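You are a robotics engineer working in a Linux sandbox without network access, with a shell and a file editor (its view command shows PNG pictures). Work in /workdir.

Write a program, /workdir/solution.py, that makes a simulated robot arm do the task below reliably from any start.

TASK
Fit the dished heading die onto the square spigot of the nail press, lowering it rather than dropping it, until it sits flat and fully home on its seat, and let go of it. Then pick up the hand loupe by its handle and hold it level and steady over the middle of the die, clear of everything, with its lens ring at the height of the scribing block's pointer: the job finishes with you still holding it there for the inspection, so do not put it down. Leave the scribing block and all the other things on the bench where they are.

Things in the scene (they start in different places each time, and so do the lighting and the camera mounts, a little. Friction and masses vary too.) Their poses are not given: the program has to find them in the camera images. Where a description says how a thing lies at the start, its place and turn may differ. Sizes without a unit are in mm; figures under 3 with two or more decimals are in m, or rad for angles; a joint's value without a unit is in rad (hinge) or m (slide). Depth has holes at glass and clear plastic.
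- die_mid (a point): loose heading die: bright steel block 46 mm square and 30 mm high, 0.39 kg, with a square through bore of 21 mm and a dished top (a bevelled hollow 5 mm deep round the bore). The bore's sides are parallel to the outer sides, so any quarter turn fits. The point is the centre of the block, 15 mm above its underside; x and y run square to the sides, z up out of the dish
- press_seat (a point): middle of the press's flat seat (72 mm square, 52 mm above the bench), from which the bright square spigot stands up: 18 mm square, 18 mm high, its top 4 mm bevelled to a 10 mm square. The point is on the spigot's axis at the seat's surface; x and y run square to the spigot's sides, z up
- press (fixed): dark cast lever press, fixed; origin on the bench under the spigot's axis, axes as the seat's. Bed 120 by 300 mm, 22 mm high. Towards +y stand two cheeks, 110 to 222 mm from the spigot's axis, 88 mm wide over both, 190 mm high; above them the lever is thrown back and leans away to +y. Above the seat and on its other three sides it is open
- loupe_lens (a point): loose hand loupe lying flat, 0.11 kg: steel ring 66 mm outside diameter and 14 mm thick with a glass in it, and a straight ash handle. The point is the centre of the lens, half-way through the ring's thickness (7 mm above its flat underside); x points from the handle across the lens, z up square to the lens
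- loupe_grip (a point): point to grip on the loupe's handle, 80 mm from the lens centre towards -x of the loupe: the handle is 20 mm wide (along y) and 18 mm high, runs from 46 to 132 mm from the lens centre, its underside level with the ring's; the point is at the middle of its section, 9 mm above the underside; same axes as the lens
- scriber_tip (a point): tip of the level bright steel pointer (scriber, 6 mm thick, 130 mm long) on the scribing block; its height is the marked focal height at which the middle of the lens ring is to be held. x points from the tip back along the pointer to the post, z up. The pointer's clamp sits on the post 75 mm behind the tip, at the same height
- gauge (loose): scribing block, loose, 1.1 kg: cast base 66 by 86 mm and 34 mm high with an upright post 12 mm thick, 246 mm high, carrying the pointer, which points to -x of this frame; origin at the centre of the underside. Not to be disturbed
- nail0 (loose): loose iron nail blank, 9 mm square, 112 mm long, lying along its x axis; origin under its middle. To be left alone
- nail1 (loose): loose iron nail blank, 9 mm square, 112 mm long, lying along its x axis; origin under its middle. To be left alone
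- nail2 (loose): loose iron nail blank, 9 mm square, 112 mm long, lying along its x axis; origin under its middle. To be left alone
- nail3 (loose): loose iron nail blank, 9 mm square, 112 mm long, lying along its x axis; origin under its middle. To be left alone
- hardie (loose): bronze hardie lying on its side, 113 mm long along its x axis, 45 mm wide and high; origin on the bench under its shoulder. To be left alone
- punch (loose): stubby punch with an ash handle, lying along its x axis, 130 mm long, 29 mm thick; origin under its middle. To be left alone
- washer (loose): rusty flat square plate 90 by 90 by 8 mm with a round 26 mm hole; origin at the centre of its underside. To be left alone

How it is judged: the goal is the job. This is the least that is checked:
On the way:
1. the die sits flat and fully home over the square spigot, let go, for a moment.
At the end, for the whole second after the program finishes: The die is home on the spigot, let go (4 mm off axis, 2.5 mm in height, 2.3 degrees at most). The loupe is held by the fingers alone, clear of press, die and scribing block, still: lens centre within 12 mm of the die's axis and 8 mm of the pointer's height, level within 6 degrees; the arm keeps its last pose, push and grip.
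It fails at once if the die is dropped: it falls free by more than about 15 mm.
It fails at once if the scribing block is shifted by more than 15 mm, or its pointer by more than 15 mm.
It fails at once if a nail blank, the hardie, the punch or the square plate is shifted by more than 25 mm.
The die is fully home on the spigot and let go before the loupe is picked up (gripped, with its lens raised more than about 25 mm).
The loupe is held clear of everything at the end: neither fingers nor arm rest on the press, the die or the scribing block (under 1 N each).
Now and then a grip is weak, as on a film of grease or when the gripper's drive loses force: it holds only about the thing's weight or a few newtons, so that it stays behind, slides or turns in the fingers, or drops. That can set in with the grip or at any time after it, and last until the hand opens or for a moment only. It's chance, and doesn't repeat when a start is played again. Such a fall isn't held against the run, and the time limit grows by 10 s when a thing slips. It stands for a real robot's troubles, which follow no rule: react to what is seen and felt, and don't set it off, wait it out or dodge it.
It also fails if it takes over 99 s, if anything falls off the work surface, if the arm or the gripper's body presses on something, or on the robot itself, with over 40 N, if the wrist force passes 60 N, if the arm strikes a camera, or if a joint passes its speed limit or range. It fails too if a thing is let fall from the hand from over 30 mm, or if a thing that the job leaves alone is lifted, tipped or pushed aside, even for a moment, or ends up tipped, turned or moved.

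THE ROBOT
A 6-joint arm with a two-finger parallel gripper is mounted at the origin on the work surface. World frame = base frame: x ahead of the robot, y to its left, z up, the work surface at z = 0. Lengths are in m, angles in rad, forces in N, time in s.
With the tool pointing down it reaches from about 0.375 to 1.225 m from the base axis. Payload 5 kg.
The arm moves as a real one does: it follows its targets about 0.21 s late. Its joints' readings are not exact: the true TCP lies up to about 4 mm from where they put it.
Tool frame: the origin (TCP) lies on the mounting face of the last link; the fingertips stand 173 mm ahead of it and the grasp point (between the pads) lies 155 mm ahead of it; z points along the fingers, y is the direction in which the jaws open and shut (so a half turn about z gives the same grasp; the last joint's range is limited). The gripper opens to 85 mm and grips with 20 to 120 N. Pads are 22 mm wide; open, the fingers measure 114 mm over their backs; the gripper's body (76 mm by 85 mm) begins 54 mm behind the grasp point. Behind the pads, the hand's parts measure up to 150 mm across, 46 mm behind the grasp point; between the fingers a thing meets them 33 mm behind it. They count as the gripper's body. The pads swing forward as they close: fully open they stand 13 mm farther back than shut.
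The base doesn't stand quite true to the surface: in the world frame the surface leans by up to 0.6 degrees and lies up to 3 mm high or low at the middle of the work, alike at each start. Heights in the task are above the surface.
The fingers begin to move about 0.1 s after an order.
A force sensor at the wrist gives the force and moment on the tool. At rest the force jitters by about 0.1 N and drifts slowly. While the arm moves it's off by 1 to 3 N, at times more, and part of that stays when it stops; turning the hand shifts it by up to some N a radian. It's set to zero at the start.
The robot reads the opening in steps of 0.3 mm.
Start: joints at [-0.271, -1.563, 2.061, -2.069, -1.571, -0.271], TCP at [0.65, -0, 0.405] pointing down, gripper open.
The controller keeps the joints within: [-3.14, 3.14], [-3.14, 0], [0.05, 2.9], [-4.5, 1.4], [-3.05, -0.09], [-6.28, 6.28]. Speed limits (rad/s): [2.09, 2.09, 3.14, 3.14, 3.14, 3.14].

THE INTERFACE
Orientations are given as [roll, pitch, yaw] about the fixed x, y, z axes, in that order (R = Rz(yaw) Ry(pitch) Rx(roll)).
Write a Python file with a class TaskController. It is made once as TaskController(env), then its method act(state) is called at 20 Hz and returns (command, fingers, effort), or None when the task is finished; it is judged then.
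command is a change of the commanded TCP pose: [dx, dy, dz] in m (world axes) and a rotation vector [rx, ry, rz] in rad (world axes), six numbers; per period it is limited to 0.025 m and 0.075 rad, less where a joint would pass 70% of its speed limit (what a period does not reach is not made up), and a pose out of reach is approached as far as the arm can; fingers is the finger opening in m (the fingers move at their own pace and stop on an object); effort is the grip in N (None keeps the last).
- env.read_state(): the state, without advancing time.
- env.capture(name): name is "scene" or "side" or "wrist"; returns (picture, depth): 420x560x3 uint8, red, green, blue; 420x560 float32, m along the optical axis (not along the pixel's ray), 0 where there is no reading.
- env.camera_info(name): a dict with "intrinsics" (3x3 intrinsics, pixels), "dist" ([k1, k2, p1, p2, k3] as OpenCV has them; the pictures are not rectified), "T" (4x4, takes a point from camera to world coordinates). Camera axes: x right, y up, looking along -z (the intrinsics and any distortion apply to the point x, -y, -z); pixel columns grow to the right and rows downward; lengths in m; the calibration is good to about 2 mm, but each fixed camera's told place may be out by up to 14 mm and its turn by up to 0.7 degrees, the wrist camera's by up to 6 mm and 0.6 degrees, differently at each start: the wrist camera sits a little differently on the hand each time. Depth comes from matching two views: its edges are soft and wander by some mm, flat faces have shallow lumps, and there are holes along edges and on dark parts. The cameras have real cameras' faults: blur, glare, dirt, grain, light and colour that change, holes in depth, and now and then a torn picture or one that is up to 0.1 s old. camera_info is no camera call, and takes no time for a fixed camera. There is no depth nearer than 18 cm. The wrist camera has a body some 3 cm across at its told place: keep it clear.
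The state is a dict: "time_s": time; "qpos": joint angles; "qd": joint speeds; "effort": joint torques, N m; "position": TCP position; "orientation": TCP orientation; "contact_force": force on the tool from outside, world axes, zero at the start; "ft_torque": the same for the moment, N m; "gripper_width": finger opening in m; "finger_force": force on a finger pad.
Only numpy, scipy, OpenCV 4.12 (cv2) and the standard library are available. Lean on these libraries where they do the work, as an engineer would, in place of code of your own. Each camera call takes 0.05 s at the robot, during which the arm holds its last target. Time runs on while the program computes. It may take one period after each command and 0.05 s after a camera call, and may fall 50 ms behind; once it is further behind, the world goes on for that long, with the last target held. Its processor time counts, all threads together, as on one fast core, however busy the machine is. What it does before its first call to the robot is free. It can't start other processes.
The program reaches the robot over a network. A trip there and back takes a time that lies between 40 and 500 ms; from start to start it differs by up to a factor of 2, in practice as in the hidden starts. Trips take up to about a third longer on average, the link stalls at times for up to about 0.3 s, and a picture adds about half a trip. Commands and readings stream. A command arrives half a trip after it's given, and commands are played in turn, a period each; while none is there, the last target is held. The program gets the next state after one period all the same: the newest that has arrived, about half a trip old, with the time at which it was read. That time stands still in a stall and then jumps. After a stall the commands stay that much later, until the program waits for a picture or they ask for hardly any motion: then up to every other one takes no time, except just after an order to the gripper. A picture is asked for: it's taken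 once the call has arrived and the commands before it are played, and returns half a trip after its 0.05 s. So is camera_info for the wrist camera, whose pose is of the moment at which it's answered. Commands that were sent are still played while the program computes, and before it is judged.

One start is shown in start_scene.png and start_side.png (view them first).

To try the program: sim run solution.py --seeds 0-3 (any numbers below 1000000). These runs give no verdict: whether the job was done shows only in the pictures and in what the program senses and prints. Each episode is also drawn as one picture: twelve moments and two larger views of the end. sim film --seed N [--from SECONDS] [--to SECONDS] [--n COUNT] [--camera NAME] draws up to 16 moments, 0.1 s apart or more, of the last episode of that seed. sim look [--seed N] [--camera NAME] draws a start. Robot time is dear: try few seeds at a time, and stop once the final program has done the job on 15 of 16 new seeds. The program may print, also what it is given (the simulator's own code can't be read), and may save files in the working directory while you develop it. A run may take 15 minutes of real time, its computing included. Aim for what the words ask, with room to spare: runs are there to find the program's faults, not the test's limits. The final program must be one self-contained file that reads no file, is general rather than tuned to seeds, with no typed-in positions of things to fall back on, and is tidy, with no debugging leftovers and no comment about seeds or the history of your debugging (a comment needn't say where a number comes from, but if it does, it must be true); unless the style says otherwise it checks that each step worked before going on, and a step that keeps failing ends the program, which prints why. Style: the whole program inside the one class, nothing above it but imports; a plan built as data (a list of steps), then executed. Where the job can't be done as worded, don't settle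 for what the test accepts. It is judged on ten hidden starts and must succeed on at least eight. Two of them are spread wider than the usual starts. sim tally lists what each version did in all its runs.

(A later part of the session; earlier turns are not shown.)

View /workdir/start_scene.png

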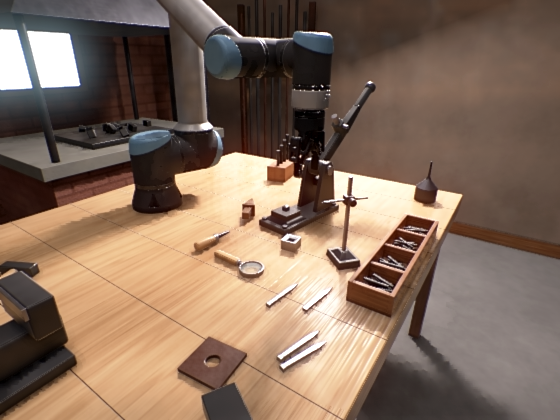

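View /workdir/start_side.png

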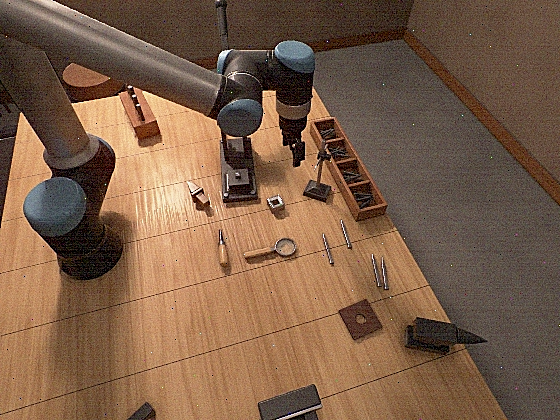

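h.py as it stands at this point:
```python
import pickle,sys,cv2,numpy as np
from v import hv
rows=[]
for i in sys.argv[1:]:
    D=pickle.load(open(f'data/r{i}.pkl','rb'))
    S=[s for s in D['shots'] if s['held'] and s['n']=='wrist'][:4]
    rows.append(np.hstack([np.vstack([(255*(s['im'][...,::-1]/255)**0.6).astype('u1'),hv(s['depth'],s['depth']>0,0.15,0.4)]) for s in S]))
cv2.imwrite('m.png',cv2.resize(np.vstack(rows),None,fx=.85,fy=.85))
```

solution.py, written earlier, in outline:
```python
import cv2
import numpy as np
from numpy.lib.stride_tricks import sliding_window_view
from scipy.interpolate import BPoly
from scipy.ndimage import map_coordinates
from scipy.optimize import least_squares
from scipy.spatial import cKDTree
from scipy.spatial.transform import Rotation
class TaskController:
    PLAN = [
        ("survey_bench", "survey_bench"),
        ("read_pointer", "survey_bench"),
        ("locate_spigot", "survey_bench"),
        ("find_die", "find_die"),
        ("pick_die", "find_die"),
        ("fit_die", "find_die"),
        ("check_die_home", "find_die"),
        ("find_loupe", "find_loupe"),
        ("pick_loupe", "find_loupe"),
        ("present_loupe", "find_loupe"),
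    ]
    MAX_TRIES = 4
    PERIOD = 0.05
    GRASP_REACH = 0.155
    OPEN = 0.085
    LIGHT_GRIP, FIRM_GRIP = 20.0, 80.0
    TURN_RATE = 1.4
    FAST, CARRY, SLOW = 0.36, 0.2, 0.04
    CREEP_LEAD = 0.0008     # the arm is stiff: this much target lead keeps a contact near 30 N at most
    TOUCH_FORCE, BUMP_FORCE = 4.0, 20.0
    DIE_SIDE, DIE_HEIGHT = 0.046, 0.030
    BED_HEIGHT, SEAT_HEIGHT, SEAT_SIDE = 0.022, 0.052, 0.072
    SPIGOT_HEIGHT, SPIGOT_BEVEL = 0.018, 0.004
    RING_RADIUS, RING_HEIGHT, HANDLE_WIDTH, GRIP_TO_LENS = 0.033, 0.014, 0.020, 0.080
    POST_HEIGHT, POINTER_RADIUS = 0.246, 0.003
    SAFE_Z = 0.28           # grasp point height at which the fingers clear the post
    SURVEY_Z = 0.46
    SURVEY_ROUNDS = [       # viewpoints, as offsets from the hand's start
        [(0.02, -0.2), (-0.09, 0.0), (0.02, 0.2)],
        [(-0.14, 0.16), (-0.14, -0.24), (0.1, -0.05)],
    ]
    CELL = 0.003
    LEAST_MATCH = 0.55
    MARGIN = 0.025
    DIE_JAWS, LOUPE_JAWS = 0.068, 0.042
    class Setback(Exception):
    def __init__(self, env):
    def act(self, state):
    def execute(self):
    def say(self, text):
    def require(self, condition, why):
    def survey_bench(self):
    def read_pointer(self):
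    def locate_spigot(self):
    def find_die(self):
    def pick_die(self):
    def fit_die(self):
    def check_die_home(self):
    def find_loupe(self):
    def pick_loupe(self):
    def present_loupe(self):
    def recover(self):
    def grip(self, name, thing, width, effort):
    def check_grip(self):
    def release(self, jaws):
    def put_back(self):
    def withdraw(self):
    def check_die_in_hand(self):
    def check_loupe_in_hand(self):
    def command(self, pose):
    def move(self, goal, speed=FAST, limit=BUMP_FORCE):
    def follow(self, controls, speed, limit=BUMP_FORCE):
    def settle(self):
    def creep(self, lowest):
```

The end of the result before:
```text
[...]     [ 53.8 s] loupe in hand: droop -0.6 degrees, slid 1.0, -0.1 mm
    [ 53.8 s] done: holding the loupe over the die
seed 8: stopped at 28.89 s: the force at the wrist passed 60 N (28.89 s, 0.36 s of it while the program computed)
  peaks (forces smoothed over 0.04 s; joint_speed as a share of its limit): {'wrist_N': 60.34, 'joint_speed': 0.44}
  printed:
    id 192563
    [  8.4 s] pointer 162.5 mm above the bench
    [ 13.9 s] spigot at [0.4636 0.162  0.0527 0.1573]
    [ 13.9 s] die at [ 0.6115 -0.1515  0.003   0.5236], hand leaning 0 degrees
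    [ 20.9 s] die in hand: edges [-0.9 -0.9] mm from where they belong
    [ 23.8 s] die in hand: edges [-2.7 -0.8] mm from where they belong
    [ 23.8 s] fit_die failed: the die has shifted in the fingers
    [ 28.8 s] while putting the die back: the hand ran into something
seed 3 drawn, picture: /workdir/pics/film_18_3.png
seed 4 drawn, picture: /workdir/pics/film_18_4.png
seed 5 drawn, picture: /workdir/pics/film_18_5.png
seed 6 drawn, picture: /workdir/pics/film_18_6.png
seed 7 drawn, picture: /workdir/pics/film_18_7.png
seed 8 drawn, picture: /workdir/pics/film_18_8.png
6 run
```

```bash
cd /workdir; sim film --seed 8 --from 20.5 --to 28.8 --n 12 --camera wrist; sim film --seed 5 --from 47.5 --to 62 --n 16 --camera wrist; python3 h.py 578869 749511; python3 - <<'E'
import pickle,numpy as np
from solution import TaskController as T
np.set_printoptions(precision=3,suppress=True,linewidth=200)
for i in (86382,456197,969836,378664,578869,749511,127669):
    D=pickle.load(open(f'/workdir/data/r{i}.pkl','rb'))
    s=[s for s in D['shots'] if s['held']][1]
    print(T.local(D['die'][:3],np.r_[D['press'][:3],s['pose'][3]])*1000,np.degrees(D['die'][3]-D['press'][3]),s['pose'][3], D['loupe'])
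for i,a,b in ((969836,47,49),(578869,47.5,49.5)):
  D=pickle.load(open(f'/workdir/data/r{i}.pkl','rb'))
  for st,p,j,e,h in D['log']:
    t=st['time_s']
    if a<t<b: print(round(t,2),p[2].round(4),st['position'][2].round(4),st['contact_force'].round(1),round(st['gripper_width'],4),round(st['finger_force'],1),j)
E
```

```text
picture: /workdir/pics/part_1_8.png
picture: /workdir/pics/part_2_5.png
[-0.016 -1.018  0.064] 0.10749693313783297 3.3925814526442686 [ 0.56  -0.193  0.004  1.566]
[ 0.297 -0.801  0.211] -0.9821822079718571 2.869277332734809 [ 0.407 -0.274  0.002  3.556]
[ 0.298 -1.047  0.099] 0.5020978962355498 3.176280274431686 [ 0.545 -0.251  0.004  1.071]
[ 1.178 -0.733 -0.01 ] 0.8480161381059846 2.8821641760092653 [ 0.525 -0.281 -0.004  1.823]
[ 0.767 -0.703  0.014] -0.3103482754444657 2.990933785621042 [ 0.456 -0.144 -0.004  0.891]
[-0.258 -0.99   0.083] 0.4585144114690553 3.0493612895254696 [ 0.424 -0.208  0.006  3.398]
[ 0.568 -0.661  0.075] 0.23607459662395103 2.9597499452378795 [ 0.468 -0.349  0.002  4.397]
47.03 0.0227 0.1766 [-1.4  0.4 -0.1] 0.042 0.0 0.042
47.09 0.0227 0.177 [-1.1  0.4 -0. ] 0.042 0.0 0.042
47.13 0.0227 0.1772 [-1.   0.2 -0. ] 0.042 0.0 0.0
47.19 0.0227 0.1774 [-1.   0.3 -0.3] 0.042 0.0 0.0
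47.23 0.0227 0.1775 [-1.2  0.2 -0.3] 0.042 0.0 0.0
47.28 0.0227 0.1776 [-1.2  0.1 -0.1] 0.042 0.0 0.0
47.33 0.0227 0.1776 [-1.3  0.  -0.4] 0.042 0.0 0.0
47.39 0.0227 0.1777 [-1.1  0.1 -0.3] 0.042 0.0 0.0
47.44 0.0227 0.1777 [-1.  -0.1 -0.5] 0.042 0.0 0.0
47.48 0.0227 0.1777 [-1.   0.1 -0.3] 0.0373 0.0 0.0
47.54 0.0227 0.1777 [-1.   0.2 -0.3] 0.0286 0.0 0.0
47.58 0.0227 0.1777 [-1.2  0.5 -0.4] 0.0225 0.0 0.0
47.64 0.0227 0.178 [-1.2  1.6  5.7] 0.0181 80.1 0.0
47.69 0.0227 0.178 [-1.1  0.4  5.1] 0.0181 79.9 0.0
47.73 0.0227 0.178 [-1.1  0.7  5.1] 0.0181 79.9 0.0
47.79 0.0229 0.178 [-1.4  0.   4.5] 0.0181 79.9 0.0
47.84 0.0235 0.178 [-1.1 -0.3  0.9] 0.0192 31.3 0.0
47.89 0.025 0.1779 [-0.6 -0.1  1.4] 0.0195 16.7 0.0
47.93 0.0279 0.1779 [-0.5 -0.2  1.4] 0.0195 15.3 0.0
47.98 0.0324 0.1779 [-0.6 -0.2  1.3] 0.0195 15.0 0.0
48.04 0.0325 0.1779 [-0.8 -0.4  1.5] 0.0195 15.0 0.0
48.09 0.0331 0.1779 [-0.6 -0.3  1. ] 0.0195 14.9 0.0
48.13 0.0346 0.1779 [-1.   0.1 -0.2] 0.0195 14.8 0.0
48.19 0.0374 0.1781 [-0.8  0.2 -1.3] 0.0195 14.6 0.0
48.24 0.0418 0.1788 [-0.9  0.1 -1.4] 0.0195 14.6 0.0
48.28 0.0477 0.1799 [-1.1  0.3 -1.3] 0.0195 14.5 0.0
48.34 0.0549 0.182 [-1.3  0.7 -0.9] 0.0195 14.3 0.0
48.38 0.063 0.1834 [-1.   0.7 -0.8] 0.0195 14.2 0.0
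48.43 0.0716 0.1849 [-0.9  0.5 -1.1] 0.0195 14.1 0.0
48.48 0.0803 0.1865 [-0.8  0.3 -1.7] 0.0178 82.9 0.0
48.54 0.0891 0.1887 [-1.4  0.4 -2.3] 0.0178 82.9 0.0
48.59 0.0978 0.1913 [-1.4 -0.2 -2.2] 0.0178 82.9 0.0
48.64 0.1065 0.195 [-1.8 -0.4 -2.4] 0.0178 82.9 0.0
48.68 0.1152 0.1988 [-1.6 -0.2 -2.5] 0.0178 82.9 0.0
48.73 0.1238 0.2044 [-1.9  0.1 -1.9] 0.0178 82.9 0.0
48.78 0.1319 0.2109 [-1.   0.4 -2.3] 0.0178 82.9 0.0
48.84 0.1391 0.2193 [-0.9  0.  -1.7] 0.0178 82.9 0.0
48.89 0.1451 0.227 [-1.3  0.4 -1.8] 0.0178 82.9 0.0
48.94 0.1494 0.2351 [-1.1  0.1 -1.8] 0.0178 82.9 0.0
48.99 0.1522 0.2434 [-0.7 -0.7 -2.1] 0.0178 82.9 0.0
47.52 0.021 0.1748 [-1.4 -1.4  0.1] 0.042 0.0 0.042
47.58 0.021 0.1752 [-1.3 -1.3  0. ] 0.042 0.0 0.042
47.62 0.021 0.1755 [-1.4 -1.6  0.2] 0.042 0.0 0.0
47.67 0.021 0.1756 [-1.4 -1.4  0.2] 0.042 0.0 0.0
47.73 0.021 0.1758 [-1.2 -1.7  0.2] 0.042 0.0 0.0
47.77 0.021 0.1759 [-1.3 -1.5  0.3] 0.042 0.0 0.0
47.83 0.021 0.1759 [-1.3 -1.6 -0.1] 0.042 0.0 0.0
47.88 0.021 0.1759 [-1.2 -1.5  0. ] 0.042 0.0 0.0
47.92 0.021 0.176 [-1.4 -1.6 -0.1] 0.042 0.0 0.0
47.98 0.021 0.176 [-1.6 -1.3  0. ] 0.0383 0.0 0.0
48.02 0.021 0.176 [-1.5 -1.5 -0.1] 0.0312 0.0 0.0
48.08 0.021 0.176 [-1.6 -1.3  0.2] 0.0239 0.0 0.0
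48.12 0.021 0.1762 [-0.4 -1.4  8.8] 0.0181 78.8 0.0
48.17 0.021 0.1763 [-1.5 -1.   7.2] 0.0181 78.3 0.0
48.23 0.021 0.1763 [-1.5 -1.   7.1] 0.0181 78.3 0.0
48.27 0.0211 0.1763 [-0.8 -2.   4.8] 0.0181 78.5 0.0
48.33 0.0217 0.1763 [-0.7 -2.6  1.2] 0.0185 63.5 0.0
48.37 0.0233 0.1762 [-1.3 -2.1  0.8] 0.0198 13.3 0.0
48.42 0.0262 0.1761 [-1.4 -2.   0.9] 0.0198 9.1 0.0
48.48 0.0307 0.1761 [-1.2 -2.2  0.7] 0.0198 8.7 0.0
48.52 0.0368 0.1761 [-1.1 -2.1  0.7] 0.0198 8.6 0.0
48.58 0.0369 0.1761 [-1.5 -2.2  0.8] 0.0198 8.5 0.0
48.62 0.0375 0.1761 [-1.4 -1.8 -0.1] 0.0198 8.4 0.0
48.67 0.0389 0.1763 [-1.1 -1.8 -0.8] 0.0198 8.3 0.0
48.73 0.0415 0.1768 [-1.4 -1.9 -0.9] 0.0198 8.3 0.0
48.77 0.0457 0.1777 [-1.2 -1.8 -1.6] 0.0198 8.2 0.0
48.83 0.0513 0.18 [-1.8 -1.9 -0.8] 0.0198 7.7 0.0
48.87 0.0582 0.1823 [-1.7 -1.9 -0.8] 0.0198 7.0 0.0
48.92 0.0659 0.1854 [-1.8 -2.1 -0.4] 0.0198 5.8 0.0
48.98 0.074 0.1876 [-2.  -1.9 -0.5] 0.0198 5.8 0.0
49.02 0.0823 0.1896 [-1.9 -1.8 -1. ] 0.0195 8.0 0.0
49.08 0.0906 0.1917 [-1.7 -1.5 -0.8] 0.0192 8.3 0.0
49.12 0.0906 0.1942 [-1.2 -1.7 -0.1] 0.0124 0.0 0.042
49.17 0.0906 0.1975 [-1.  -1.5 -0.2] 0.0044 0.0 0.042
49.22 0.0906 0.2009 [-1.6 -1.7 -0.9] 0.0003 0.0 0.042
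49.27 0.0906 0.2069 [-1.6 -1.7 -0.4] 0.0 0.0 0.042
49.32 0.0906 0.2119 [-1.5 -1.3 -0.5] 0.0 0.0 0.042
49.37 0.0906 0.2185 [-1.8 -1.8 -0.4] 0.0 0.0 0.042
49.42 0.0906 0.2265 [-0.6 -1.4  1.5] 0.0 0.0 0.042
49.48 0.0906 0.2323 [-1.  -1.4  0.7] 0.0037 0.0 0.042
```

View /workdir/pics/part_1_8.png

View /workdir/pics/part_2_5.png

View /workdir/m.png

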